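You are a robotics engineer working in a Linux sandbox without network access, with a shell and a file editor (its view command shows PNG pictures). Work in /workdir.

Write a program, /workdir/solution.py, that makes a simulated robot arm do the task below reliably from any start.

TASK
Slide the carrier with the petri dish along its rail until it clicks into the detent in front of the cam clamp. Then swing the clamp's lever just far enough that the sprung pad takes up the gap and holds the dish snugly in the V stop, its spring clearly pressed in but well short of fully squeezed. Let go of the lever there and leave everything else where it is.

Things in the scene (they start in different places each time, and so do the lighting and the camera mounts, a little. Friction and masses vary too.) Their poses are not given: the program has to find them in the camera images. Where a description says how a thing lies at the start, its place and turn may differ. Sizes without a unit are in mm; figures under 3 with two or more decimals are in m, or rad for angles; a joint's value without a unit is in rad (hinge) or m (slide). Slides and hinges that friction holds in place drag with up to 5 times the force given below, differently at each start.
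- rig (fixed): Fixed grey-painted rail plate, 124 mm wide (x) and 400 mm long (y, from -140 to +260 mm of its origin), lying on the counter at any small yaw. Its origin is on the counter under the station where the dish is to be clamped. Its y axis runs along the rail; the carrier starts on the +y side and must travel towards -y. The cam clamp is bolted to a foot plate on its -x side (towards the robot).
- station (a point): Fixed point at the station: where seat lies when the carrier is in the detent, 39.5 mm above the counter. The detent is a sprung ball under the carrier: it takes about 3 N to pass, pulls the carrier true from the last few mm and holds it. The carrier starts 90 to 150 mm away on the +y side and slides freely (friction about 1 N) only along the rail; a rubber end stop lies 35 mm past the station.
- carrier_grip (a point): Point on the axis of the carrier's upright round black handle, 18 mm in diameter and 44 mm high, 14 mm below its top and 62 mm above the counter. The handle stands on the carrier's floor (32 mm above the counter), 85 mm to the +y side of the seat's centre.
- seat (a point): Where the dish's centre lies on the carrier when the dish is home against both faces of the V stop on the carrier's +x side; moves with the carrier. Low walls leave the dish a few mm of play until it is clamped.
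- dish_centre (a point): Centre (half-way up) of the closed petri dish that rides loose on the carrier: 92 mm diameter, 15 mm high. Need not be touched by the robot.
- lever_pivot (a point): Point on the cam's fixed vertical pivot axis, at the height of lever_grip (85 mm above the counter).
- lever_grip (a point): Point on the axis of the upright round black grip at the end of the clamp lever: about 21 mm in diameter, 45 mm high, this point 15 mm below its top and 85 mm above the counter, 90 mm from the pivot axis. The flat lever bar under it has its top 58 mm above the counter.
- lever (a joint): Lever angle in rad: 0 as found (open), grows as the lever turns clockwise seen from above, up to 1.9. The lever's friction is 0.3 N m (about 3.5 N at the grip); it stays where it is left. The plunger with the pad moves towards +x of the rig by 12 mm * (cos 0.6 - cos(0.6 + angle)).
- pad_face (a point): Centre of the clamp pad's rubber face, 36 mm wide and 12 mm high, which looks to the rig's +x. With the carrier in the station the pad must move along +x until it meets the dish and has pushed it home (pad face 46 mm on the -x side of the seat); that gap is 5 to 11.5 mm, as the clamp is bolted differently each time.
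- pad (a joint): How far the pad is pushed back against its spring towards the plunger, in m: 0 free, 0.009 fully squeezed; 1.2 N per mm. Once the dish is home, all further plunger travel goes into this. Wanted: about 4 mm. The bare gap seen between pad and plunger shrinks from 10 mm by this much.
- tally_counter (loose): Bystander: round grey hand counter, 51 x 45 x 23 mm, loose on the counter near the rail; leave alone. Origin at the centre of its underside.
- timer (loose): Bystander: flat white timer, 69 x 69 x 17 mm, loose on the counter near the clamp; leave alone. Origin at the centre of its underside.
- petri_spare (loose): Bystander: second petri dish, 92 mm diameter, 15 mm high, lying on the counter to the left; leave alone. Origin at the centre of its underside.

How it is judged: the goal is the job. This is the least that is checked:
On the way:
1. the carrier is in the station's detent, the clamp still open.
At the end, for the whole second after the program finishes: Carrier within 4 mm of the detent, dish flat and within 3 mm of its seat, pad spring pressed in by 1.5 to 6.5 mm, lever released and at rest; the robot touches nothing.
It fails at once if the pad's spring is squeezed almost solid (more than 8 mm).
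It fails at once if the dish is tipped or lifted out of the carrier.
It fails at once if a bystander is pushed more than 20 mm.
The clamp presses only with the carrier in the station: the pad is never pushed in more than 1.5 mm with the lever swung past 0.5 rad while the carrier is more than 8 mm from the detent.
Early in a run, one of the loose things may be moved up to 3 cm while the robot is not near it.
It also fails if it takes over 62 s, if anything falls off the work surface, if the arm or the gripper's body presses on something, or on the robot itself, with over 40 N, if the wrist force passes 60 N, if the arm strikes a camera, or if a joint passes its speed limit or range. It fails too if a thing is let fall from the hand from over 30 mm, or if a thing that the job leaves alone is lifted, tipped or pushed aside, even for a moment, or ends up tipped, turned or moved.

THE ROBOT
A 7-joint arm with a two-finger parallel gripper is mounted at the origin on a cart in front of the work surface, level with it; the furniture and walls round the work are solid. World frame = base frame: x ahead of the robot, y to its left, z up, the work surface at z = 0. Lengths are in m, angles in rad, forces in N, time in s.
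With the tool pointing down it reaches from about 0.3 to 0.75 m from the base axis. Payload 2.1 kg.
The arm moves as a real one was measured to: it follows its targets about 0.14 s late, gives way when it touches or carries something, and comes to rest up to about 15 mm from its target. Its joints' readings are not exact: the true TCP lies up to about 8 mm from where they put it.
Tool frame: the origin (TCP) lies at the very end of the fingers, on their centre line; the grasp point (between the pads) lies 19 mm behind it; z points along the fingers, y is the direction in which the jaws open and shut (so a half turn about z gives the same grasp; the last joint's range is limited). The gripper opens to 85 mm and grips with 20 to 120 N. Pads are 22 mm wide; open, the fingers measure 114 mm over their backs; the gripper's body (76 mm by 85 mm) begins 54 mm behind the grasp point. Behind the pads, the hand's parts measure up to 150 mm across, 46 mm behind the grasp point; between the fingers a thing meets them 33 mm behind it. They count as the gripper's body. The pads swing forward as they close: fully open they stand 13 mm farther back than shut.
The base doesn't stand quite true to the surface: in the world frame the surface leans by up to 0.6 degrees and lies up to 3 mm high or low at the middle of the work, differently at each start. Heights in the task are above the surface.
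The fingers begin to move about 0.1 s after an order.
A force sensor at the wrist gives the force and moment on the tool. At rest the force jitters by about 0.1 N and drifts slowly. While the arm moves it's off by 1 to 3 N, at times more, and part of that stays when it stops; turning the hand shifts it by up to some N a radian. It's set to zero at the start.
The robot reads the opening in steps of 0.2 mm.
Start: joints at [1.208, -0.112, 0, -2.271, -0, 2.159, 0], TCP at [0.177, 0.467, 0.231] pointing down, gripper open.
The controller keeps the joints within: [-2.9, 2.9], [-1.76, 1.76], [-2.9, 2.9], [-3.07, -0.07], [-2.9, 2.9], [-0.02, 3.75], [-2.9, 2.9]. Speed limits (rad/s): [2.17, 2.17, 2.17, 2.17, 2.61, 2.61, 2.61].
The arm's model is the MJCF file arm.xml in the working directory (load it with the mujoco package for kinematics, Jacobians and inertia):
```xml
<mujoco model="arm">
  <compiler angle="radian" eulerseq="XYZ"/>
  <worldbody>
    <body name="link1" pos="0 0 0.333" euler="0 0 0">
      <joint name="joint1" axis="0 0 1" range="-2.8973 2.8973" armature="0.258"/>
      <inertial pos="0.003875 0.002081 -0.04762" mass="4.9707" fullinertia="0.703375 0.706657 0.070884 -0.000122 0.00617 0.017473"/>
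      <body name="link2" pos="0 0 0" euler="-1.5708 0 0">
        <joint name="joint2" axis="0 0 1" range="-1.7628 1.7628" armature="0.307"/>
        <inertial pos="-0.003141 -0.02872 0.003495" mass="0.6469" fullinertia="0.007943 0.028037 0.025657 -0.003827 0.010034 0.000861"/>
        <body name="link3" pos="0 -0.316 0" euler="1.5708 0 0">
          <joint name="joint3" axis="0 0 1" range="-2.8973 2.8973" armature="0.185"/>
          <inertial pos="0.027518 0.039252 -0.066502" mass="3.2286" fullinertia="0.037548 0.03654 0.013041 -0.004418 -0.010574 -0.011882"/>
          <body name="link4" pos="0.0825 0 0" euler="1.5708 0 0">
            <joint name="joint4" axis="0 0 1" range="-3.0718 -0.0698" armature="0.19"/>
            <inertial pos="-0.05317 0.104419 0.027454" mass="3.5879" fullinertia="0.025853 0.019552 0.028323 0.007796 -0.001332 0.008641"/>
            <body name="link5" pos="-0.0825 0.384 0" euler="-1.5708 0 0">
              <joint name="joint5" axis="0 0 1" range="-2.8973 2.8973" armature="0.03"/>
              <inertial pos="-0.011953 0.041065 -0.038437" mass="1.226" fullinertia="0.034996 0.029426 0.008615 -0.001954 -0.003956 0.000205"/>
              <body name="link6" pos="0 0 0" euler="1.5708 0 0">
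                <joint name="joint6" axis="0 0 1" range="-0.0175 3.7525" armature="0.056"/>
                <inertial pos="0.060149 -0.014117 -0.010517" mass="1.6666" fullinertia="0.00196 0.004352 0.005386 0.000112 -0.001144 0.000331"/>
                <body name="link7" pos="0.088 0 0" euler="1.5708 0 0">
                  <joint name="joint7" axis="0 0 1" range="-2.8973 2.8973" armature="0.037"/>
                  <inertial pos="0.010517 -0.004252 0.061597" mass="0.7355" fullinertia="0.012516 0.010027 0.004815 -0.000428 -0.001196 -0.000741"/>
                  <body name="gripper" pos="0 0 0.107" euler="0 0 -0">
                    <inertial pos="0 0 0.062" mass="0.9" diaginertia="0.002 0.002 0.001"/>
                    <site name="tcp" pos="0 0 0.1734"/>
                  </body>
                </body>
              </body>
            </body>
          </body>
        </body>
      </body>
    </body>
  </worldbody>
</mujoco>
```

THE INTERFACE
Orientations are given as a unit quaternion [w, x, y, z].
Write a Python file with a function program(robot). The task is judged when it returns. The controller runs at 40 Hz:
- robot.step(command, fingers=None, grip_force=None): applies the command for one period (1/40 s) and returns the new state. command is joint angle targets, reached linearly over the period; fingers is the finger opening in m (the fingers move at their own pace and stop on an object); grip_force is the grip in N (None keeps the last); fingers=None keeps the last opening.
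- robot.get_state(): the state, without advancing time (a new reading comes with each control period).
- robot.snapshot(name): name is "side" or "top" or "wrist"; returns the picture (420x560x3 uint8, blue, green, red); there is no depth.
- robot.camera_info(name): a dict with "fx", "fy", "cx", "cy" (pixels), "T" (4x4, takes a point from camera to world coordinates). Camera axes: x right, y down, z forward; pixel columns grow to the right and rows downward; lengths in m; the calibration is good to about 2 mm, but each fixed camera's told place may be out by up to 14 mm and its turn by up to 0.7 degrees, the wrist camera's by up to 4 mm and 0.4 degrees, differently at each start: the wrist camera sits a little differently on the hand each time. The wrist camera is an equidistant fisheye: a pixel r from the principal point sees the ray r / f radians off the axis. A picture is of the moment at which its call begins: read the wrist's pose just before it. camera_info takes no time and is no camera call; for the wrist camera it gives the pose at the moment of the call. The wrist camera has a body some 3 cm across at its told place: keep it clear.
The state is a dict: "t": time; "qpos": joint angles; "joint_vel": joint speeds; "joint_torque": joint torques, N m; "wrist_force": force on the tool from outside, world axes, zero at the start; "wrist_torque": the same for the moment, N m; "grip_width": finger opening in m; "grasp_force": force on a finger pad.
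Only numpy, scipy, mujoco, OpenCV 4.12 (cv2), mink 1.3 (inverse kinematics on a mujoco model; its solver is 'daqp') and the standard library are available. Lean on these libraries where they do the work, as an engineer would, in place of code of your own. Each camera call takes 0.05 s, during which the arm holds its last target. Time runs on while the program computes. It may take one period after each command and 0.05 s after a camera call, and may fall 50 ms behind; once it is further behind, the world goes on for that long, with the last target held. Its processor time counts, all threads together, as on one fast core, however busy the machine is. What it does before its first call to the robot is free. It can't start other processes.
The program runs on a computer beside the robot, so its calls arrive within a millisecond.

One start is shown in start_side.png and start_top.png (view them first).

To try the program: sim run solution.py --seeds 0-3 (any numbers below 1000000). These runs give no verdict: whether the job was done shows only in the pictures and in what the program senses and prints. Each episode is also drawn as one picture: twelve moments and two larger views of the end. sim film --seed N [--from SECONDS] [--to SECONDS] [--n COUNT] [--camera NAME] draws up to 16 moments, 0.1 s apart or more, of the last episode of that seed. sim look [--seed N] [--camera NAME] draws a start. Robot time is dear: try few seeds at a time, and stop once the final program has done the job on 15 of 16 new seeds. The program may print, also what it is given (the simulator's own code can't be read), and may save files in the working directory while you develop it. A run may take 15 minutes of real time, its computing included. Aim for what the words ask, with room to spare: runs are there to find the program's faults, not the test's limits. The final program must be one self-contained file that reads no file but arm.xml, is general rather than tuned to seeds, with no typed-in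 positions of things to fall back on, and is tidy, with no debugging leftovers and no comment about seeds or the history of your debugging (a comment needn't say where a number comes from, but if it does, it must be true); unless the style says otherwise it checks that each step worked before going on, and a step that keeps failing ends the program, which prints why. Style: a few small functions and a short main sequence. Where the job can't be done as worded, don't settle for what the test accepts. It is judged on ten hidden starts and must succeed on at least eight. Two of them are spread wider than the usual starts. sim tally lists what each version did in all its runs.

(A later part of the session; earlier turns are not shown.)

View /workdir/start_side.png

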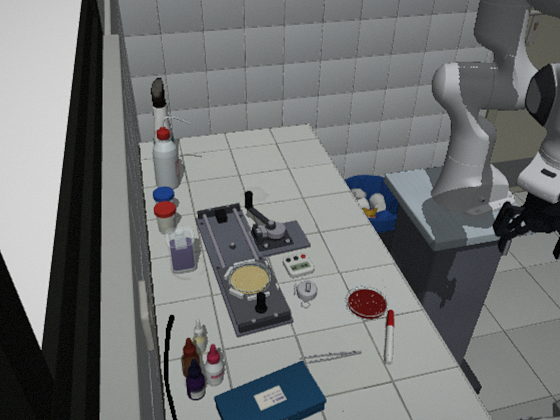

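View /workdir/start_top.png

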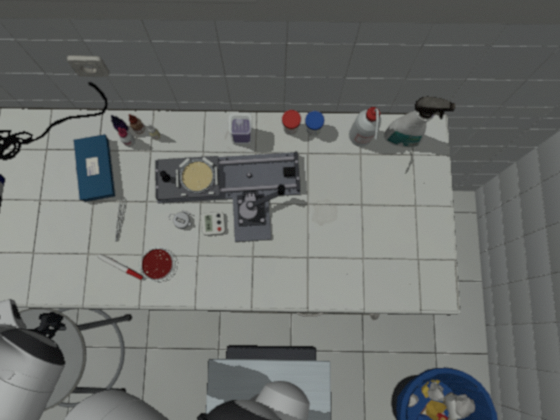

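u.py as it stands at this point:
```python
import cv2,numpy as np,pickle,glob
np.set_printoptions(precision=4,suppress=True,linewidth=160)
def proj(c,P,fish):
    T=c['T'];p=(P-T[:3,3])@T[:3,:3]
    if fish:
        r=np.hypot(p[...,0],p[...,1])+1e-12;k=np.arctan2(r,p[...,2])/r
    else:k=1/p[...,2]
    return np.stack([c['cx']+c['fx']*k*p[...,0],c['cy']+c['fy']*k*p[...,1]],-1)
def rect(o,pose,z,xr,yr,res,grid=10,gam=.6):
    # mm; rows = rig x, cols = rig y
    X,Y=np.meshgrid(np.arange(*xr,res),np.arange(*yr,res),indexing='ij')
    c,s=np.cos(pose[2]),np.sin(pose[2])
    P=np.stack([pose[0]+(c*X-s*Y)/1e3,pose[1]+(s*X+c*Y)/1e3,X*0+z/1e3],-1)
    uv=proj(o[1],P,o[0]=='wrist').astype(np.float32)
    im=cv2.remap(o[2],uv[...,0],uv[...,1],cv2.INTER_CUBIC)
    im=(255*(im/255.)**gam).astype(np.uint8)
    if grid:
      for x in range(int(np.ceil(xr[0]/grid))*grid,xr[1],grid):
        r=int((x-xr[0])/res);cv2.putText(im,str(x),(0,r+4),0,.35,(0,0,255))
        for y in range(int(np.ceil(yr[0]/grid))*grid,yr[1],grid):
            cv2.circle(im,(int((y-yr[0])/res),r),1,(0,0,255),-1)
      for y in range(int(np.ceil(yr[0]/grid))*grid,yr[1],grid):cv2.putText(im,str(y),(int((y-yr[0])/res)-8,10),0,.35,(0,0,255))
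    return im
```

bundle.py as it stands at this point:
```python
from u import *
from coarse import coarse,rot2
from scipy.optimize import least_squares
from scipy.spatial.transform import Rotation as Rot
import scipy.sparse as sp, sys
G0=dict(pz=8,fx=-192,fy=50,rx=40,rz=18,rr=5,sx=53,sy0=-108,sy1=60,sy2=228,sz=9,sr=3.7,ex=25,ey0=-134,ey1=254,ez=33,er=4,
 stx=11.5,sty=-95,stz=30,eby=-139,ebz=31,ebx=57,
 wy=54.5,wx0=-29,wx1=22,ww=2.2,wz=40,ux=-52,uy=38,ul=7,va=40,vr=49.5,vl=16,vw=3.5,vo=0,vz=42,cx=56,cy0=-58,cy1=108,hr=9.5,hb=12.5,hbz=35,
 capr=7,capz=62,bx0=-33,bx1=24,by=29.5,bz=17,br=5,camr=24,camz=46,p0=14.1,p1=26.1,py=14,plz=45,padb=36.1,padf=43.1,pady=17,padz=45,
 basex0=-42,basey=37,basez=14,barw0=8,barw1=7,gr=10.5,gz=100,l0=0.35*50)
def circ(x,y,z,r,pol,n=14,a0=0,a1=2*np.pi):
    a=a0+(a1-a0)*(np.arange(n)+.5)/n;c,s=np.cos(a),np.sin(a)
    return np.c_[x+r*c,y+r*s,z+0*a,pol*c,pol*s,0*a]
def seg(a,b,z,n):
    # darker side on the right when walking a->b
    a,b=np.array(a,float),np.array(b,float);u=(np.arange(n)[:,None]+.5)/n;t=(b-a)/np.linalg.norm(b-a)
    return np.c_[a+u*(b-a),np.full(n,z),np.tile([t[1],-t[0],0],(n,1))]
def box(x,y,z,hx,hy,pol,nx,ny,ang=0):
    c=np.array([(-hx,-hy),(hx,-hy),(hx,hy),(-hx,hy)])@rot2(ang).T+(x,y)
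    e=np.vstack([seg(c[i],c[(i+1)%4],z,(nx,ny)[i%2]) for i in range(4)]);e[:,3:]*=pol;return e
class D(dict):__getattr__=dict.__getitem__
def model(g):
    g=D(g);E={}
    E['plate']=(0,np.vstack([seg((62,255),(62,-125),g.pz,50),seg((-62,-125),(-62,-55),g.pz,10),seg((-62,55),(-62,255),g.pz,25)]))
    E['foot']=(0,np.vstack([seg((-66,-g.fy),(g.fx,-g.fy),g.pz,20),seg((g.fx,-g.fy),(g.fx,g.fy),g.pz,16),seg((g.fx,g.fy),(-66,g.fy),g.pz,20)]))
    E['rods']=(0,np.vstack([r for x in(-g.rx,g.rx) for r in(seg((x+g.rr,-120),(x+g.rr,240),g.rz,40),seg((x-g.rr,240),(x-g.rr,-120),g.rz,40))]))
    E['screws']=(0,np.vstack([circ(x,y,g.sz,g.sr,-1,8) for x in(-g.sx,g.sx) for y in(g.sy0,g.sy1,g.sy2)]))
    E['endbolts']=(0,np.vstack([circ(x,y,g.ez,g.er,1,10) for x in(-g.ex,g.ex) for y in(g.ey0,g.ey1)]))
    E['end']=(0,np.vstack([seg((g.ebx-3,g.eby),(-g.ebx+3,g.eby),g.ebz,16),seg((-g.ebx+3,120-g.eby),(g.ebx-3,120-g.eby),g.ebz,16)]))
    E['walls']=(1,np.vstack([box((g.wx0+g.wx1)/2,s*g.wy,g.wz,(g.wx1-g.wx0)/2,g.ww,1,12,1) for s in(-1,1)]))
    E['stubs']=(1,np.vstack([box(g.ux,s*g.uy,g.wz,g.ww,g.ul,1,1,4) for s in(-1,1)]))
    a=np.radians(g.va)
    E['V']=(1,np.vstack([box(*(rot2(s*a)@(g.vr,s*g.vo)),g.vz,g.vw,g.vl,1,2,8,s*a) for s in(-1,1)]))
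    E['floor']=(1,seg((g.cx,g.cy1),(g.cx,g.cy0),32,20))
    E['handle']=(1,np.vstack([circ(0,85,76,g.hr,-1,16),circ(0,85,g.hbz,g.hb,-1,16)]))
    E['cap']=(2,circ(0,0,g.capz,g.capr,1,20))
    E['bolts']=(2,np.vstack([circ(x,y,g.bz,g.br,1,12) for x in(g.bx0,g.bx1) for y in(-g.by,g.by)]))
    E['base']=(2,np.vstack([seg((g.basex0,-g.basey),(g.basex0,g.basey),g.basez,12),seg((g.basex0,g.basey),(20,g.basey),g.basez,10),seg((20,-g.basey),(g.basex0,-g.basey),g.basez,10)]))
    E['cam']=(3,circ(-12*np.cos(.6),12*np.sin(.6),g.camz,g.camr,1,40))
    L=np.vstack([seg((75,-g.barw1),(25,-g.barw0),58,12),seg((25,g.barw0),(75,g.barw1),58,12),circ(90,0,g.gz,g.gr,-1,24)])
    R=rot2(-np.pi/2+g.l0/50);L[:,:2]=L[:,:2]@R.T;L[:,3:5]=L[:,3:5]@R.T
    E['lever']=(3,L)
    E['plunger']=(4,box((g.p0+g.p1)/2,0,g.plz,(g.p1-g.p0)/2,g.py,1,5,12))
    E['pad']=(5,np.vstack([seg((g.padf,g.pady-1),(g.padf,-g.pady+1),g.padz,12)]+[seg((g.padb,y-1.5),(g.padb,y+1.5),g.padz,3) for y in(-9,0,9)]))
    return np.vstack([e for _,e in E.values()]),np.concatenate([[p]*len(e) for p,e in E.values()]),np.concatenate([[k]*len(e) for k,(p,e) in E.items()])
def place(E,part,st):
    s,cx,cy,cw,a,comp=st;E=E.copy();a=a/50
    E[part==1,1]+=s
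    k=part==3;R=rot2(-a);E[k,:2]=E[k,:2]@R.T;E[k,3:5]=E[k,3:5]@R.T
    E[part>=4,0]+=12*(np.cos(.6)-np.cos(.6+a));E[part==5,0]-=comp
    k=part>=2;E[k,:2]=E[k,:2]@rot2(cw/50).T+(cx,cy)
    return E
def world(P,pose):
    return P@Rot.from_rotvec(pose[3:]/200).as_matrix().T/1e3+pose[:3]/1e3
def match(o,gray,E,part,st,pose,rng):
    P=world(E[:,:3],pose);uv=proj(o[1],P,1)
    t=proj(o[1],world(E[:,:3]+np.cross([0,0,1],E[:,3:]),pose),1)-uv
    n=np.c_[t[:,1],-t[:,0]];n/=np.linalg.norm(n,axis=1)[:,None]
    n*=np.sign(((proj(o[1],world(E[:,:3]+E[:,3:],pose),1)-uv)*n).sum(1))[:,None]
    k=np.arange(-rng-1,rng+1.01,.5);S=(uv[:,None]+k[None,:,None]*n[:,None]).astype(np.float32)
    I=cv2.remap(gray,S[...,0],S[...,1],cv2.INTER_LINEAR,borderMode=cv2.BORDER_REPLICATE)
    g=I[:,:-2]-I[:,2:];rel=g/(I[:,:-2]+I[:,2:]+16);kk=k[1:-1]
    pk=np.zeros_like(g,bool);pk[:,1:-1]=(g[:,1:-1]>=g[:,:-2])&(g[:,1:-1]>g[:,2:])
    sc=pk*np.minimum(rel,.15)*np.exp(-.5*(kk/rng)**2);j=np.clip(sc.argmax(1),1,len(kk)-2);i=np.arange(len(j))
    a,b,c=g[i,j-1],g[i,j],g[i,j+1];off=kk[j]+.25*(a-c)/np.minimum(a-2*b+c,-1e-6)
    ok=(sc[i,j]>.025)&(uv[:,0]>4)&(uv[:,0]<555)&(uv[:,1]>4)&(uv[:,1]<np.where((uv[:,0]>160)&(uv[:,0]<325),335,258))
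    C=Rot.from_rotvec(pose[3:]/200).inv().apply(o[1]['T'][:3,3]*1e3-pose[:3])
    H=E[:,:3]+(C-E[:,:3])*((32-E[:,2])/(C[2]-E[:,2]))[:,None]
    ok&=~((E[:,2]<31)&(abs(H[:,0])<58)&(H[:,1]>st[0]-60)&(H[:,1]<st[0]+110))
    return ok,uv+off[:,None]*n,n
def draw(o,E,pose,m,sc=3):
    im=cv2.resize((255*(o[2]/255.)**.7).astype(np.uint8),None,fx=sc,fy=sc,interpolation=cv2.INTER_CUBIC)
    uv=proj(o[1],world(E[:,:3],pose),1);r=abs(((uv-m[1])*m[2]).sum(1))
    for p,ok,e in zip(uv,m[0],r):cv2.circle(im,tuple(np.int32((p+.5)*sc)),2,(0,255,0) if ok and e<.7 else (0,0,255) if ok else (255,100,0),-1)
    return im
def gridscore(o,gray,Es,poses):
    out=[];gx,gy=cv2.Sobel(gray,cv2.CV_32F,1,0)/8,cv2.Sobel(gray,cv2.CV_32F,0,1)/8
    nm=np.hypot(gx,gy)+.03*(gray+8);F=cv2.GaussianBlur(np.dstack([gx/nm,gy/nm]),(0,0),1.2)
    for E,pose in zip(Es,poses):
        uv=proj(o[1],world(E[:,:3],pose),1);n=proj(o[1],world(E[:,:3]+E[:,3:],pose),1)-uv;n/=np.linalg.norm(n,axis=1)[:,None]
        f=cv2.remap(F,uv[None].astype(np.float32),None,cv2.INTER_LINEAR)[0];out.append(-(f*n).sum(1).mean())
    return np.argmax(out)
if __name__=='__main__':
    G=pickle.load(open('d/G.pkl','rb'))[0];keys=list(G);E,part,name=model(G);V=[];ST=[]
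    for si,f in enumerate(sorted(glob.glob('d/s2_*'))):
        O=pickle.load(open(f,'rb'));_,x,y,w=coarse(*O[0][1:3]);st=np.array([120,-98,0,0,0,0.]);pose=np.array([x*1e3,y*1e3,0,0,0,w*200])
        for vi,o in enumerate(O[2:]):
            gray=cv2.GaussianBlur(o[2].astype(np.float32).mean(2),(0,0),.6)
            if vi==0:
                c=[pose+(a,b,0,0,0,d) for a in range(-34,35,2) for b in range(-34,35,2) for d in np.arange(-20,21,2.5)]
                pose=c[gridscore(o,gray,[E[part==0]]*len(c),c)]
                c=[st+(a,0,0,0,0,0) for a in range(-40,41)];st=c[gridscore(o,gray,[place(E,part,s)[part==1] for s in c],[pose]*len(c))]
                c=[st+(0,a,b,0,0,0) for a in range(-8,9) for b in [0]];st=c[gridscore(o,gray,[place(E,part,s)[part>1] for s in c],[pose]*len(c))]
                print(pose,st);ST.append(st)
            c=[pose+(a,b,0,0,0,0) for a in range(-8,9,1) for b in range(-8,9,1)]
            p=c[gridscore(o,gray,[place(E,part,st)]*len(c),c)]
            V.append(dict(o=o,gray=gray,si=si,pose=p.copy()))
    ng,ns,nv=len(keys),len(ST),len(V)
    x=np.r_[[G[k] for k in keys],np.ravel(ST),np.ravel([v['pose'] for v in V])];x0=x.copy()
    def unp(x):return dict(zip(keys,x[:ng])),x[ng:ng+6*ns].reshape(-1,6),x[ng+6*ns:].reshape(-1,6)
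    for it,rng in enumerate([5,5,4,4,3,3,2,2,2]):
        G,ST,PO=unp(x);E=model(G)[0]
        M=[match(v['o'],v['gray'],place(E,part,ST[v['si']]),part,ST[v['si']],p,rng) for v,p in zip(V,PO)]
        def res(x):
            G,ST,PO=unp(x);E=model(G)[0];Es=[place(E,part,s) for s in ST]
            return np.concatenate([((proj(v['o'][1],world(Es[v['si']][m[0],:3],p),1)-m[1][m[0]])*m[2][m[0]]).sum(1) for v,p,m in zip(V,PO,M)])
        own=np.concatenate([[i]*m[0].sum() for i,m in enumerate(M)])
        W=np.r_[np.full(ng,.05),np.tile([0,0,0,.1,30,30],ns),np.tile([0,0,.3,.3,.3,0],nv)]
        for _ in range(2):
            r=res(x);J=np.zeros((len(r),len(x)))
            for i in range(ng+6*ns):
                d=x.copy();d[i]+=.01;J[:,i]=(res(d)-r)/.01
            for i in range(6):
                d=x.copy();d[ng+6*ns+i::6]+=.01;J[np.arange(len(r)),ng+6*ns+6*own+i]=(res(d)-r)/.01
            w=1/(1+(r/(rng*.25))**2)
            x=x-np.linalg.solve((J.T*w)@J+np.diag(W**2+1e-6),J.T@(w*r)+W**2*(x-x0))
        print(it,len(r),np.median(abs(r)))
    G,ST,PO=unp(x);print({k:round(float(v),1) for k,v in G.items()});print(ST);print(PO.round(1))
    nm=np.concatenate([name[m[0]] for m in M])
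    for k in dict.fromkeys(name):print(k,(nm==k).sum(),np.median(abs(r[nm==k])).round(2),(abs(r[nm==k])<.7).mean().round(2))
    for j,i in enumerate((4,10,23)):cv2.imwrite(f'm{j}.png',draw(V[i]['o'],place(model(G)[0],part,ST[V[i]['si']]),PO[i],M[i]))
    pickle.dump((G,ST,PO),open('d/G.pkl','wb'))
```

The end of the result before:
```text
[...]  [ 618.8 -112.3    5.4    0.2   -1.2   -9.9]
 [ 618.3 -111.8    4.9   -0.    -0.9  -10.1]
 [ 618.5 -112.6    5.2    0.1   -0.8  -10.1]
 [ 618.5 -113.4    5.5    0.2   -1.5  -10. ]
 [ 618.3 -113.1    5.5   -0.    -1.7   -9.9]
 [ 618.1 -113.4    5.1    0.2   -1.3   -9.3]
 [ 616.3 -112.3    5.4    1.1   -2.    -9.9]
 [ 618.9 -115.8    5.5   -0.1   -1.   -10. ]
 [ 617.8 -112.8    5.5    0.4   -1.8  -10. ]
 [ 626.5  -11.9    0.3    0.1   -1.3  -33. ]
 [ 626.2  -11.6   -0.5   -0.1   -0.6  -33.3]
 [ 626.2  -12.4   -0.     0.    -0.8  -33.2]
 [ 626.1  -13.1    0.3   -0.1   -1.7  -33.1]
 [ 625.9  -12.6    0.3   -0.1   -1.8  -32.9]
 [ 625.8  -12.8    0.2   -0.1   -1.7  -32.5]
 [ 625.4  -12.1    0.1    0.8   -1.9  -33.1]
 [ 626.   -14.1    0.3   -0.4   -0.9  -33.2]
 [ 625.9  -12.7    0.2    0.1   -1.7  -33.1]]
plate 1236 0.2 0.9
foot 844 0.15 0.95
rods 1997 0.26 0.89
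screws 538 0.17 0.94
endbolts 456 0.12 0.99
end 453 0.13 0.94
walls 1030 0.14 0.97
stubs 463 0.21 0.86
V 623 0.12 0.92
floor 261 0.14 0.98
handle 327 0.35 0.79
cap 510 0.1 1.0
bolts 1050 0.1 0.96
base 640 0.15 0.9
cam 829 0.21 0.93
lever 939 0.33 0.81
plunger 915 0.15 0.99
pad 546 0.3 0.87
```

```bash
cd /workdir; cp d/G.pkl d/G1.pkl; python - <<'E'
s=open('bundle.py').read()
s=s.replace("[0];keys","[0];G.update(flz=35,barz=60,hz=77,sy2=210,cy0=-55,cy1=105,ebx=57,pady=17);keys").replace("g.cy0),32,20","g.cy0),g.flz,20").replace("),58,12","),g.barz,12").replace("85,76,","85,g.hz,").replace("open('d/G.pkl','rb')","open('d/G1.pkl','rb')")
open('bundle.py','w').write(s)
E
python bundle.py | sed -n '12,16p'
python -c "
from u import *
o=pickle.load(open('d/s2_597_-122.pkl','rb'))
cv2.imwrite('m.png',np.hstack([rect(o[0],(0,0,0),100,(400,850),(-500,100),.8,50),cv2.resize(o[1][2][:281,50:400],None,fx=2,fy=2)[:562].repeat(1,0)[list(range(562))+[561]]]))"
```

View /workdir/m.png

```text
8 13649 0.17617897000460225
{'pz': 13.1, 'fx': -184.5, 'fy': 50.0, 'rx': 39.9, 'rz': 25.9, 'rr': 3.9, 'sx': 51.8, 'sy0': -109.5, 'sy1': 59.7, 'sy2': 206.6, 'sz': 16.2, 'sr': 4.1, 'ex': 23.9, 'ey0': -133.2, 'ey1': 253.0, 'ez': 39.4, 'er': 3.9, 'stx': 11.5, 'sty': -95.0, 'stz': 30.0, 'eby': -138.5, 'ebz': 36.4, 'ebx': 59.1, 'wy': 53.3, 'wx0': -28.5, 'wx1': 20.6, 'ww': 2.2, 'wz': 46.5, 'ux': -51.2, 'uy': 37.3, 'ul': 6.4, 'va': 40.1, 'vr': 49.8, 'vl': 16.6, 'vw': 3.7, 'vo': -0.0, 'vz': 48.7, 'cx': 57.8, 'cy0': -55.0, 'cy1': 104.9, 'hr': 9.7, 'hb': 13.0, 'hbz': 38.4, 'capr': 6.6, 'capz': 68.5, 'bx0': -34.0, 'bx1': 21.8, 'by': 28.9, 'bz': 25.1, 'br': 5.1, 'camr': 23.4, 'camz': 52.6, 'p0': 14.3, 'p1': 25.5, 'py': 13.7, 'plz': 51.9, 'padb': 35.7, 'padf': 44.1, 'pady': 18.5, 'padz': 48.9, 'basex0': -46.2, 'basey': 37.1, 'basez': 19.1, 'barw0': 7.6, 'barw1': 7.4, 'gr': 10.8, 'gz': 99.6, 'l0': 17.4, 'flz': 35.6, 'barz': 59.0, 'hz': 76.9}
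[[ 149.2556 -100.6754   -0.086    -0.04      0.0032    0.0034]
 [  96.849   -94.9987   -0.0648   -0.0254   -0.0006    0.0005]
 [ 121.9944  -97.241    -0.088    -0.0127   -0.0044   -0.0039]]
```

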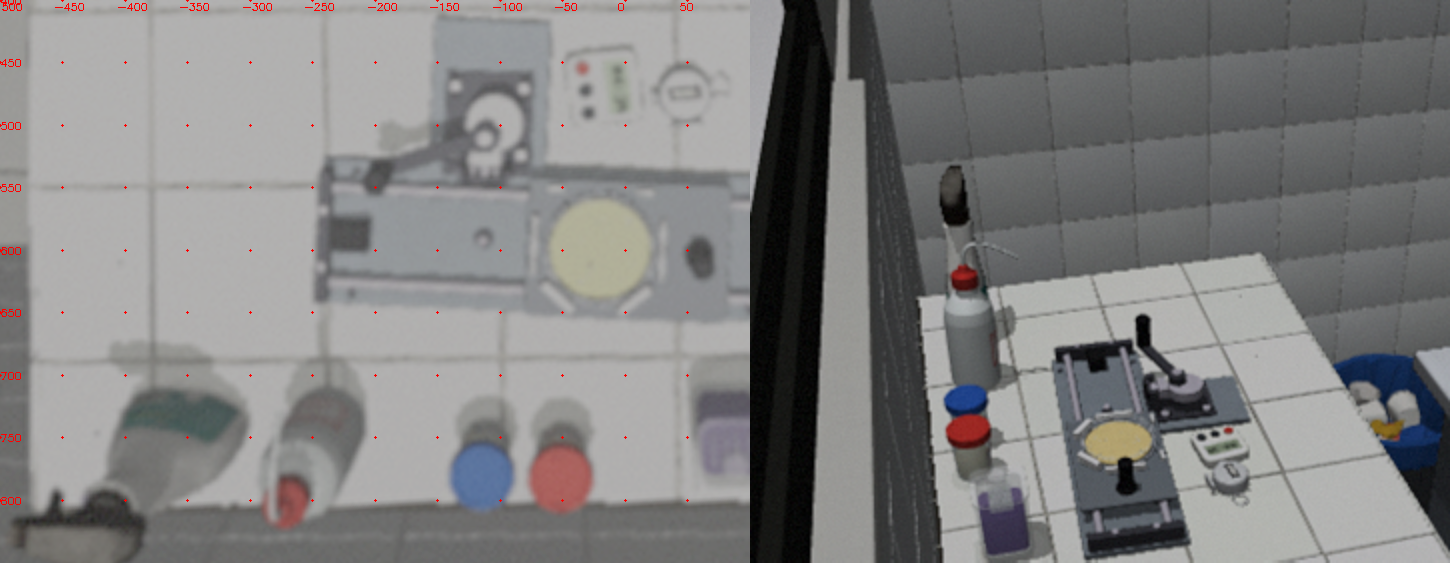

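```bash
cd /workdir; cat > solution.py <<'E'
"""Slide the dish carrier into its detent, then set the cam clamp to 4 mm of pad squeeze.

The top camera finds the rig roughly. Everything else is measured by fitting an
edge model of the rig to wrist pictures. Lengths are in mm, angles in rad.
"""
from collections import deque, namedtuple

import cv2
import mink
import mujoco
import numpy as np
from scipy.spatial.transform import Rotation

cv2.setNumThreads(1)

DT = 1 / 40
LAG_STEPS = 6            # the arm follows its targets this many periods late
FORCE_LIMIT = 40.0       # N at the wrist
TIME_LIMIT = 60.0        # s
TRIES = 3

# Dimensions in the rig's frame.
HANDLE_Y = 85.0          # carrier handle from the seat
LEVER_ARM = 90.0
LEVER_OPEN = -1.222      # heading of the open lever
CAM_THROW, CAM_PHASE = 12.0, 0.6
PAD_REACH = 44.0         # free pad face from the pivot, lever open
PAD_HOME = -46.0         # pad face when the dish is home
SQUEEZE = 4.0

# Fingertip heights, and how the hand holds things.
HANDLE_Z, LEVER_Z, TRAVEL_Z = 55.0, 72.0, 125.0
LEVER_TWIST = 0.45       # hand against the lever: spares the last joint, shows the pad
OPEN, AJAR, GRIP_FORCE = 0.085, 0.05, 40.0

# The scene vector: the rig's position and rotation vector, then its adjustable parts.
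X, Y, Z, ROLL, PITCH, YAW, CARRIER_Y, PIVOT_X, ANGLE, PRESSED = range(10)
SCENE_SIGMA = np.array([3, 3, 3, 0.008, 0.008, 0.008, 3, 0.3, 0.05, 2])
RAIL, CARRIER, CLAMP, LEVER, PLUNGER, PAD = range(6)

View = namedtuple("View", "camera grey jaws_open")


class Failure(Exception):
    """A step did not work; the message says why."""


def require(condition, why):
    if not condition:
        raise Failure(why)


def rot2(angle):
    c, s = np.cos(angle), np.sin(angle)
    return np.array([[c, -s], [s, c]])


# ---------------------------------------------------------------- model of the rig
# An edge point is a row: position (3) and level unit normal (3) towards the darker side.

def line(start, end, z, count):
    """Straight edge, darker on its right."""
    start, end = np.array(start, float), np.array(end, float)
    along = (np.arange(count)[:, None] + 0.5) / count
    tx, ty = (end - start) / np.linalg.norm(end - start)
    return np.c_[start + along * (end - start), np.full(count, z), np.tile([ty, -tx, 0], (count, 1))]


def disc(x, y, z, radius, count, dark=False):
    turn = 2 * np.pi * (np.arange(count) + 0.5) / count
    out = np.c_[np.cos(turn), np.sin(turn), np.zeros(count)]
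    return np.c_[(x, y, z) + radius * out, -out if dark else out]


def bright_box(x, y, z, half_x, half_y, count_x, count_y):
    corners = np.array([(-1, -1), (1, -1), (1, 1), (-1, 1)]) * (half_x, half_y) + (x, y)
    return np.vstack([line(corners[i], corners[(i + 1) % 4], z, (count_x, count_y)[i % 2])
                      for i in range(4)])


def turned(edges, angle):
    edges = edges.copy()
    edges[:, :2] = edges[:, :2] @ rot2(angle).T
    edges[:, 3:5] = edges[:, 3:5] @ rot2(angle).T
    return edges


def build_model():
    """Edge points and the part each is on. The carrier's origin is the seat, the clamp's the pivot."""
    both = (-1, 1)
    rail = [line((62, 255), (62, -125), 11.1, 50),                              # plate
            line((-62, -125), (-62, -55), 11.1, 10), line((-62, 55), (-62, 255), 11.1, 25),
            line((-66, -50), (-184.5, -50), 11.1, 20),                          # foot plate
            line((-184.5, -50), (-184.5, 50), 11.1, 16), line((-184.5, 50), (-66, 50), 11.1, 20),
            line((54, -138.5), (-54, -138.5), 34.4, 16),                        # end blocks
            line((-54, 258.5), (54, 258.5), 34.4, 16)]
    rail += [bright_box(39.9 * s, 60, 23.9, 3.9, 186, 0, 40) for s in both]     # guide rods
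    rail += [disc(51.8 * s, y, 14.2, 4.1, 8, dark=True) for s in both for y in (-109.5, 59.7)]
    rail += [disc(23.9 * s, y, 37.4, 3.9, 10) for s in both for y in (-133.2, 253)]
    carrier = [bright_box(-4, 53.3 * s, 44.5, 24.5, 2.2, 12, 1) for s in both]  # low walls
    carrier += [bright_box(-51.2, 37.3 * s, 44.5, 2.2, 6.4, 1, 4) for s in both]
    carrier += [turned(bright_box(49.8, 0, 46.7, 3.7, 16.6, 2, 8), 0.7 * s) for s in both]  # V stop
    carrier += [line((57.8, 105), (57.8, -55), 33.6, 20), disc(0, HANDLE_Y, 36.4, 13, 16, dark=True)]
    clamp = [disc(0, 0, 66.5, 6.6, 20), line((20, -37.1), (-46.2, -37.1), 17.1, 10),  # cap, base
             line((-46.2, -37.1), (-46.2, 37.1), 17.1, 12), line((-46.2, 37.1), (20, 37.1), 17.1, 10)]
    clamp += [disc(x, 28.9 * s, 23.1, 5.1, 12) for s in both for x in (-34, 21.8)]
    bar = [line((75, -7.5), (25, -7.5), 57, 12), line((25, 7.5), (75, 7.5), 57, 12),
           disc(LEVER_ARM, 0, 97.6, 10.8, 24, dark=True)]
    lever = [turned(np.vstack(bar), LEVER_OPEN),
             turned(disc(-CAM_THROW, 0, 50.6, 23.4, 40), -CAM_PHASE)]           # cam
    plunger = [bright_box(19.9, 0, 49.9, 5.6, 13.7, 5, 12)]
    pad = [line((35.7, y - 1.5), (35.7, y + 1.5), 46.9, 4) for y in (-9, 0, 9)]  # where the pins enter
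    parts = [np.vstack(p) for p in (rail, carrier, clamp, lever, plunger, pad)]
    return np.vstack(parts), np.repeat(np.arange(len(parts)), [len(p) for p in parts])


EDGES, PART = build_model()
OUTLINE = np.array([(-62, -140), (62, -140), (62, 260), (-62, 260),
                    (-62, 50), (-185, 50), (-185, -50), (-62, -50)])


def plunger_travel(angle):
    return CAM_THROW * (np.cos(CAM_PHASE) - np.cos(CAM_PHASE + angle))


def pad_gap(scene):
    """Plunger travel at which the dish is home."""
    return PAD_HOME - PAD_REACH - scene[PIVOT_X]


def lever_angle_for(travel):
    return np.arccos(np.clip(np.cos(CAM_PHASE) - travel / CAM_THROW, -1, 1)) - CAM_PHASE


def placed_edges(scene):
    """The model's edges in the rig's frame, its parts where the scene vector puts them."""
    edges = EDGES.copy()
    edges[PART == CARRIER, 1] += scene[CARRIER_Y]
    edges[PART == LEVER] = turned(edges[PART == LEVER], -scene[ANGLE])
    edges[PART >= CLAMP, 0] += scene[PIVOT_X]
    edges[PART >= PLUNGER, 0] += plunger_travel(scene[ANGLE])
    edges[PART == PAD, 0] -= scene[PRESSED]
    return edges


def to_world(scene, points):
    return np.asarray(points) @ Rotation.from_rotvec(scene[3:6]).as_matrix().T + scene[:3]


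# ---------------------------------------------------------------- vision

def project(camera, points, fisheye=True):
    pose = np.asarray(camera["T"])
    p = (points - 1000 * pose[:3, 3]) @ pose[:3, :3]
    off_axis = np.hypot(p[..., 0], p[..., 1]) + 1e-9
    scale = np.arctan2(off_axis, p[..., 2]) / off_axis if fisheye else 1 / p[..., 2]
    return p[..., :2] * scale[..., None] * (camera["fx"], camera["fy"]) + (camera["cx"], camera["cy"])


def sample(image, pixels):
    return cv2.remap(image, pixels.astype(np.float32), None, cv2.INTER_LINEAR,
                     borderMode=cv2.BORDER_REPLICATE)


def find_rig(robot):
    """Rough scene vector from the rig's outline in the top picture, flattened onto the counter."""
    camera, picture = robot.camera_info("top"), robot.snapshot("top")
    cell, corner, half = 3.0, np.array([100.0, -600.0]), np.array([85, 105])
    grid = np.dstack(np.mgrid[:260, :420]) * cell + corner
    points = np.dstack([grid, np.full(grid.shape[:2], 10.0)])
    flat = sample(np.log(picture.mean(2, dtype=np.float32) + 8), project(camera, points, fisheye=False))
    slope = np.dstack(np.gradient(cv2.GaussianBlur(flat, (0, 0), 1)))
    slope /= np.linalg.norm(slope, axis=2, keepdims=True) + 0.03
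    found = []
    for yaw in np.radians(np.arange(-30, 31, 1.5)):
        shape = np.zeros(2 * half + 1, np.uint8)
        polygon = (OUTLINE @ rot2(yaw).T / cell + half)[:, ::-1]
        cv2.fillPoly(shape, [np.int32(16 * polygon)], 255, cv2.LINE_AA, 4)
        template = -np.dstack(np.gradient(shape.astype(np.float32)))
        _, peak, _, (col, row) = cv2.minMaxLoc(cv2.matchTemplate(slope, template, cv2.TM_CCORR))
        found.append((peak / np.linalg.norm(template, axis=2).sum(), yaw, row, col))
    score, yaw, row, col = max(found)
    require(score > 0.2, "the rig is not to be seen in the top picture")
    scene = np.zeros(10)
    scene[[X, Y]] = corner + cell * (half + (row, col))
    scene[YAW] = yaw
    scene[CARRIER_Y] = (90 + 150) / 2                          # middles of the stated ranges
    scene[PIVOT_X] = PAD_HOME - PAD_REACH - (5 + 11.5) / 2
    return scene


def wrist_view(robot):
    camera, jaws_open = robot.camera_info("wrist"), robot.get_state()["grip_width"] > 0.08
    grey = robot.snapshot("wrist").mean(2, dtype=np.float32)
    return View(camera, cv2.GaussianBlur(grey, (0, 0), 0.6), jaws_open)


def edges_in_view(view, scene):
    """Each edge point's pixel and normal in the picture, and whether it should be visible."""
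    edges = placed_edges(scene)
    points, normals = edges[:, :3], edges[:, 3:]
    pixel = project(view.camera, to_world(scene, points))
    tangent = project(view.camera, to_world(scene, points + np.cross([0, 0, 1], normals))) - pixel
    normal = np.c_[-tangent[:, 1], tangent[:, 0]] / np.linalg.norm(tangent, axis=1, keepdims=True)
    u, v = pixel.T
    hand_top = np.where(view.jaws_open & (u > 160) & (u < 325), 335, 258)
    in_frame = (u > 4) & (u < view.grey.shape[1] - 5) & (v > 4) & (v < hand_top)
    under_carrier = ((PART == RAIL) & (points[:, 2] < 32) & (abs(points[:, 0]) < 58)
                     & (abs(points[:, 1] - scene[CARRIER_Y] - 25) < 90))
    return pixel, normal, in_frame & ~under_carrier


def search(view, scene, parts, ranges):
    """Try all offsets {scene index: values}; keep those that lay the parts best on the picture's edges."""
    slope = np.dstack(np.gradient(view.grey)[::-1])
    slope /= np.linalg.norm(slope, axis=2, keepdims=True) + 0.03 * (view.grey[..., None] + 8)
    slope = cv2.GaussianBlur(slope, (0, 0), 1.2)
    dx, dy = np.meshgrid(ranges.get(X, [0]), ranges.get(Y, [0]))
    shifts = np.c_[dx.ravel(), dy.ravel(), np.zeros(dx.size)]
    index = next((i for i in ranges if i not in (X, Y)), Z)
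    best_score, best = -np.inf, None
    for offset in ranges.get(index, [0]):
        trial = scene.copy()
        trial[index] += offset
        _, normal, visible = edges_in_view(view, trial)
        use = visible & np.isin(PART, parts)
        if not use.any():
            continue
        points = to_world(trial, placed_edges(trial)[use, :3]) + shifts[:, None]
        scores = -(sample(slope, project(view.camera, points)) * normal[use]).sum((1, 2))
        if scores.max() > best_score:
            trial[:3] += shifts[scores.argmax()]
            best_score, best = scores.max(), trial
    require(best is not None, "the rig is out of the wrist camera's view")
    return best


def nearest_edges(view, pixel, normal, reach):
    """Distance along each normal to a bright-to-dark step within reach; NaN if there is none."""
    steps = np.arange(-reach - 1, reach + 1.1, 0.5)
    profile = sample(view.grey, pixel[:, None] + steps[:, None] * normal[:, None])
    drop, steps = profile[:, :-2] - profile[:, 2:], steps[2:-2]
    contrast = (drop / (profile[:, :-2] + profile[:, 2:] + 16))[:, 1:-1]
    before, here, after = drop[:, :-2], drop[:, 1:-1], drop[:, 2:]
    merit = ((here >= before) & (here > after)) * np.minimum(contrast, 0.15) * np.exp(-0.5 * (steps / reach) ** 2)
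    pick = np.arange(len(pixel)), merit.argmax(1)
    subpixel = 0.25 * (before - after)[pick] / np.minimum((before - 2 * here + after)[pick], -1e-6)
    return np.where(merit[pick] > 0.025, steps[pick[1]] + subpixel, np.nan)


def refine(view, prior, sigma):
    """Robust fit of the scene vector to the picture; also the share of each part's edges that fit."""
    scene = prior.copy()
    for reach in (4, 4, 3, 3, 2, 2):
        pixel, normal, visible = edges_in_view(view, scene)
        miss = nearest_edges(view, pixel, normal, reach)
        use = visible & np.isfinite(miss)
        nudged = [project(view.camera, to_world(s, placed_edges(s)[use, :3]))
                  for s in scene + np.diag(1e-3 * sigma)]
        jacobian = ((np.array(nudged) - pixel[use]) * normal[use]).sum(2).T / 1e-3
        weighted = jacobian.T / (1 + (4 * miss[use] / reach) ** 2)
        scene += sigma * np.linalg.solve(weighted @ jacobian + np.eye(len(scene)),
                                         weighted @ miss[use] + (prior - scene) / sigma)
    fitting = visible & (abs(miss) < 1)
    return scene, np.bincount(PART, fitting) / np.maximum(np.bincount(PART, visible), 8)


def survey(robot, rough):
    """First wrist look: settle the rig's pose, the carrier's place and the clamp's setting."""
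    for _ in range(TRIES):
        view = wrist_view(robot)
        wide = np.arange(-42, 43, 2.0)
        scene = search(view, rough, [RAIL], {X: wide, Y: wide, YAW: np.arange(-0.12, 0.121, 0.015)})
        scene = search(view, scene, [CARRIER], {CARRIER_Y: np.arange(-60, 50.0)})
        sigma = SCENE_SIGMA.copy()
        sigma[PIVOT_X] = 3
        scene, _ = refine(view, scene, sigma)
        scene[[ANGLE, PRESSED]] = 0
        scene = search(view, scene, [CLAMP, LEVER, PLUNGER], {PIVOT_X: np.arange(-8, 8.1, 0.5)})
        scene, fit = refine(view, scene, sigma)
        if fit[[RAIL, CARRIER, CLAMP]].min() > 0.4:
            return scene
    raise Failure("the model of the rig does not fit the wrist picture")


def look(robot, expected, part):
    """Update the scene from a wrist picture, in which `part` (CARRIER or LEVER) may have moved."""
    for _ in range(TRIES):
        view = wrist_view(robot)
        near = np.arange(-8, 8.1)
        scene = search(view, expected, [RAIL, CLAMP], {X: near, Y: near})
        if part == CARRIER:
            scene = search(view, scene, [CARRIER], {CARRIER_Y: np.arange(-25, 25.1, 0.5)})
        else:
            scene = search(view, scene, [LEVER, PLUNGER], {ANGLE: np.arange(-0.4, 0.41, 0.01)})
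        scene[PRESSED] = max(plunger_travel(scene[ANGLE]) - pad_gap(scene), 0)
        scene, fit = refine(view, scene, SCENE_SIGMA)
        if fit[part] > 0.35:
            return scene
    raise Failure(f"lost sight of the {'carrier' if part == CARRIER else 'lever'}")


# ---------------------------------------------------------------- motion

class Arm:
    """Moves the TCP, pointing down, through poses (x, y, z, yaw) and integrates away its error."""

    def __init__(self, robot):
        model = mujoco.MjModel.from_xml_path("arm.xml")
        self.robot = robot
        self.state = robot.get_state()
        self.commanded = mink.Configuration(model, np.array(self.state["qpos"]))
        self.measured = mink.Configuration(model)
        self.reach = mink.FrameTask("tcp", "site", position_cost=1.0, orientation_cost=0.5)
        self.posture = mink.PostureTask(model, cost=[0, 0, 0.02, 0, 0, 0, 0])
        self.posture.set_target(self.commanded.q)
        self.limits = [mink.ConfigurationLimit(model, min_distance_from_limits=0.03)]
        self.offset = np.zeros(3)
        self.anchor()

    def tcp(self):
        self.measured.update(np.array(self.state["qpos"]))
        pose = self.measured.get_transform_frame_to_world("tcp", "site").as_matrix()
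        return np.r_[1000 * pose[:3, 3], np.arctan2(pose[1, 0], pose[0, 0])]

    def anchor(self):
        """Take the pose the hand really has as the one it should have."""
        self.goal = self.tcp()
        self.trail = deque([self.goal[:3]] * LAG_STEPS, LAG_STEPS)

    def tick(self, goal, free=None, fingers=None):
        """One period. With `free`, a unit vector, the hand is driven that way and yields in the others."""
        error = np.clip(self.trail[0] - self.tcp()[:3], -8, 8)
        force = np.array(self.state["wrist_force"])
        if free is None:
            self.offset += 3 * DT * error
        else:
            self.offset += DT * (4 * free * (error @ free) + 2 * (force - free * (force @ free)))
        self.offset = np.clip(self.offset, -50, 50)
        self.goal = np.array(goal)
        self.trail.append(self.goal[:3])
        self.send(fingers)

    def send(self, fingers=None):
        down = mink.SO3.from_z_radians(self.goal[3]) @ mink.SO3.from_x_radians(np.pi)
        self.reach.set_target(mink.SE3.from_rotation_and_translation(down, (self.goal[:3] + self.offset) / 1000))
        for _ in range(2):
            velocity = mink.solve_ik(self.commanded, [self.reach, self.posture], DT, "daqp",
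                                     damping=1e-5, limits=self.limits)
            self.commanded.integrate_inplace(np.clip(velocity, -0.9, 0.9), DT)
        self.state = self.robot.step(self.commanded.q, fingers, GRIP_FORCE)
        require(np.linalg.norm(self.state["wrist_force"]) < FORCE_LIMIT, "too much force on the hand")
        require(self.state["t"] < TIME_LIMIT, "out of time")

    def wait(self, seconds, fingers=None):
        for _ in range(round(seconds / DT)):
            self.send(fingers)

    def move(self, goal, fingers=None, speed=180.0, tolerance=None):
        """Straight move through free space; with a tolerance, home in until the TCP is that near."""
        start = self.goal
        seconds = 0.4 + max(np.linalg.norm((goal - start)[:3]) / speed, abs(goal[3] - start[3]) / 1.1)
        for u in smooth_steps(seconds):
            self.tick(start + u * (goal - start), fingers=fingers)
        if tolerance:
            for step in range(round(1.5 / DT)):
                if step > LAG_STEPS and np.linalg.norm((goal - self.tcp())[:3]) < tolerance:
                    break
                self.tick(goal)
            require(np.linalg.norm((goal - self.tcp())[:3]) < 3 * tolerance, "the arm did not get to its pose")
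            self.wait(0.25)

    def drag(self, path, start, end, speed):
        """Take a held thing along path(value) -> pose, from where the hand is now."""
        here = self.tcp()
        self.offset += (self.goal - here)[:3]
        shift = np.r_[here[:3], self.goal[3]] - path(start)
        self.anchor()
        length = np.linalg.norm((path(start + 1e-3) - path(start))[:3]) * abs(end - start) / 1e-3
        for u in np.r_[smooth_steps(0.4 + length / speed), np.ones(round(0.6 / DT))]:
            value = start + u * (end - start)
            free = (path(value + 1e-3) - path(value))[:3]
            self.tick(path(value) + shift, free / np.linalg.norm(free))
        self.wait(0.2)

    def grasp(self, pose, diameter):
        """Come down on an upright grip and close on it."""
        self.move(pose, speed=90.0, tolerance=2.0)
        self.wait(0.8, fingers=0.0)
        width = 1000 * self.state["grip_width"]
        require(abs(width - diameter) < 5, f"the jaws closed to {width:.0f} mm on a {diameter} mm grip")

    def release(self, scene):
        """Open the jaws and rise clear."""
        self.wait(0.6, fingers=AJAR)
        require(self.state["grip_width"] > 0.8 * AJAR, "the jaws did not open")
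        self.move(np.r_[self.goal[:2], scene[Z] + TRAVEL_Z, self.goal[3]])


def smooth_steps(seconds):
    u = np.linspace(0, 1, round(seconds / DT) + 1)[1:]
    return u * u * (3 - 2 * u)


def hand_pose(scene, x, y, z, yaw=0.0):
    return np.r_[to_world(scene, [x, y, z]), scene[YAW] + yaw]


def handle_pose(scene, carrier_y, z=HANDLE_Z):
    return hand_pose(scene, 0, carrier_y + HANDLE_Y, z)


def lever_pose(scene, angle, z=LEVER_Z):
    heading = LEVER_OPEN - angle
    x, y = rot2(heading) @ (LEVER_ARM, 0)
    return hand_pose(scene, scene[PIVOT_X] + x, y, z, heading + LEVER_TWIST)


# ---------------------------------------------------------------- the job

def inspect(arm, scene, part):
    """Look at the station from above with the jaws wide open."""
    arm.move(hand_pose(scene, 0, 5, TRAVEL_Z), fingers=OPEN, tolerance=4.0)
    return look(arm.robot, scene, part)


def slide_carrier(arm, scene):
    for _ in range(TRIES):
        arm.move(handle_pose(scene, scene[CARRIER_Y], TRAVEL_Z), fingers=AJAR, tolerance=3.0)
        scene = look(arm.robot, scene, CARRIER)
        arm.grasp(handle_pose(scene, scene[CARRIER_Y]), 18)
        scene = look(arm.robot, scene, CARRIER)
        for _ in range(TRIES):
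            arm.drag(lambda y: handle_pose(scene, y), scene[CARRIER_Y], 0, speed=50.0)
            scene[CARRIER_Y] = 0
            scene = look(arm.robot, scene, CARRIER)
            if abs(scene[CARRIER_Y]) < 1.0:
                break
        arm.release(scene)
        scene = inspect(arm, scene, CARRIER)
        if abs(scene[CARRIER_Y]) < 2.0:
            return scene
    raise Failure(f"the carrier stays {scene[CARRIER_Y]:.1f} mm from the detent")


def set_clamp(arm, scene):
    require(3.5 < pad_gap(scene) < 13.5, f"the pad's gap reads {pad_gap(scene):.1f} mm")
    wanted = lever_angle_for(pad_gap(scene) + SQUEEZE)
    for _ in range(TRIES):
        arm.move(lever_pose(scene, scene[ANGLE], TRAVEL_Z), fingers=AJAR, tolerance=3.0)
        scene = look(arm.robot, scene, LEVER)
        arm.grasp(lever_pose(scene, scene[ANGLE]), 21)
        scene = look(arm.robot, scene, LEVER)
        for _ in range(TRIES):
            arm.drag(lambda a: lever_pose(scene, a), scene[ANGLE], wanted, speed=35.0)
            scene[ANGLE] = wanted
            scene = look(arm.robot, scene, LEVER)
            if abs(scene[ANGLE] - wanted) < 0.035:
                break
        arm.release(scene)
        scene = inspect(arm, scene, LEVER)
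        if abs(scene[PRESSED] - SQUEEZE) < 1.3:
            return scene
    raise Failure(f"the pad stays pressed in by {scene[PRESSED]:.1f} mm")


def program(robot):
    arm = Arm(robot)
    try:
        scene = find_rig(robot)
        arm.move(hand_pose(scene, 10, 60, 200), speed=250.0, tolerance=5.0)
        scene = survey(robot, scene)
        scene = slide_carrier(arm, scene)
        scene = set_clamp(arm, scene)
        print(f"done: carrier {scene[CARRIER_Y]:.1f} mm from the detent, lever at {scene[ANGLE]:.2f} rad, "
              f"pad pressed in by {scene[PRESSED]:.1f} mm")
    except Failure as why:
        print(f"stopped: {why}")
E
cat > tail.py <<'E'

import pickle as _p, time as _t
np.set_printoptions(precision=2,suppress=True,linewidth=200)
_L=dict(views=[],steps=[],fits=[]);_R=[None];_refine=refine;_program=program
def refine(view,prior,sigma):
    s,f=_refine(view,prior,sigma);st=_R[0].get_state()
    _L['fits'].append((view.camera,view.jaws_open,len(_L['views'])-1,prior.copy(),s.copy(),f))
    print(f"t{st['t']:.1f}",s[:3].round(1),f"yaw {s[5]:.3f} car {s[6]:.2f} gap {pad_gap(s):.2f} ang {s[8]:.3f} pr {s[9]:.2f} pred {plunger_travel(s[8])-pad_gap(s):.2f}",f,'F',st['wrist_force'].round(0),f"w{st['grip_width']*1e3:.1f}")
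    return s,f
class _W:
    def __init__(s,r):s.r=r
    def __getattr__(s,k):return getattr(s.r,k)
    def snapshot(s,n):
        c=s.r.camera_info(n);im=s.r.snapshot(n);_L['views'].append((n,c,im));return im
_send=Arm.send
def _s(self,fingers=None):
    _send(self,fingers);_L['steps'].append(np.r_[self.state['t'],self.goal,self.tcp(),self.offset,self.state['wrist_force'],self.state['grip_width'],self.state['qpos']])
Arm.send=_s
def program(robot):
    _R[0]=robot
    try:_program(_W(robot))
    finally:
        n='d/r_%d_%.0f.pkl'%(_t.time(),_L['views'][0][1]['fx']*1000);print(n);_p.dump(_L,open(n,'wb'))
E
cat > off.py <<'E'
from u import *
import solution as S,time
for f in sorted(glob.glob('d/s[12]_*')):
    O=pickle.load(open(f,'rb'))
    class R:
        i=0
        def camera_info(s,n):return O[s.i][1]
        def snapshot(s,n):return O[s.i][2]
        def get_state(s):return dict(grip_width=.085)
    r=R();t=time.process_time();s=S.find_rig(r);t1=time.process_time();print(f,s);r.i=2;s=S.survey(r,s);t2=time.process_time();print(s,t1-t,t2-t1)
    for r.i in(3,5,6):t=time.process_time();s=S.look(r,s,S.CARRIER);print(s,time.process_time()-t)
E
python off.py
```

```text
d/s1_1799213560.pkl [568.     -30.       0.       0.       0.      -0.2094 120.     -98.25     0.       0.    ]
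[566.4251 -23.6288   0.7211   0.015   -0.0154  -0.1821 101.9371 -98.1129  -0.       0.0387] 0.28478507900000005 0.543237609
[566.4877 -24.3583   0.5083   0.0151  -0.0161  -0.1813 101.8721 -98.1371   0.0004   0.1033] 0.06745594599999993
[567.1696 -25.6165   0.1537   0.0132  -0.0125  -0.185  102.3369 -98.4355   0.0007  -0.0663] 0.06846642700000016
[567.1237 -26.2707   0.4264   0.0118  -0.0141  -0.1824 100.8371 -98.3086   0.0001   0.0738] 0.06165090399999995
d/s1_1799213561.pkl [604.     132.       0.       0.       0.       0.1833 120.     -98.25     0.       0.    ]
[623.7848 113.2832   2.4799   0.0025  -0.0066   0.181   90.324  -99.2526  -0.0019   0.1838] 0.2491634450000002 0.5048538840000001
Traceback (most recent call last):
  File "/workdir/off.py", line 11, in <module>
    for r.i in(3,5,6):t=time.process_time();s=S.look(r,s,S.CARRIER);print(s,time.process_time()-t)
                                              ~~~~~~^^^^^^^^^^^^^^^
  File "/workdir/solution.py", line 300, in look
    raise Failure(f"lost sight of the {'carrier' if part == CARRIER else 'lever'}")
solution.Failure: lost sight of the carrier
```

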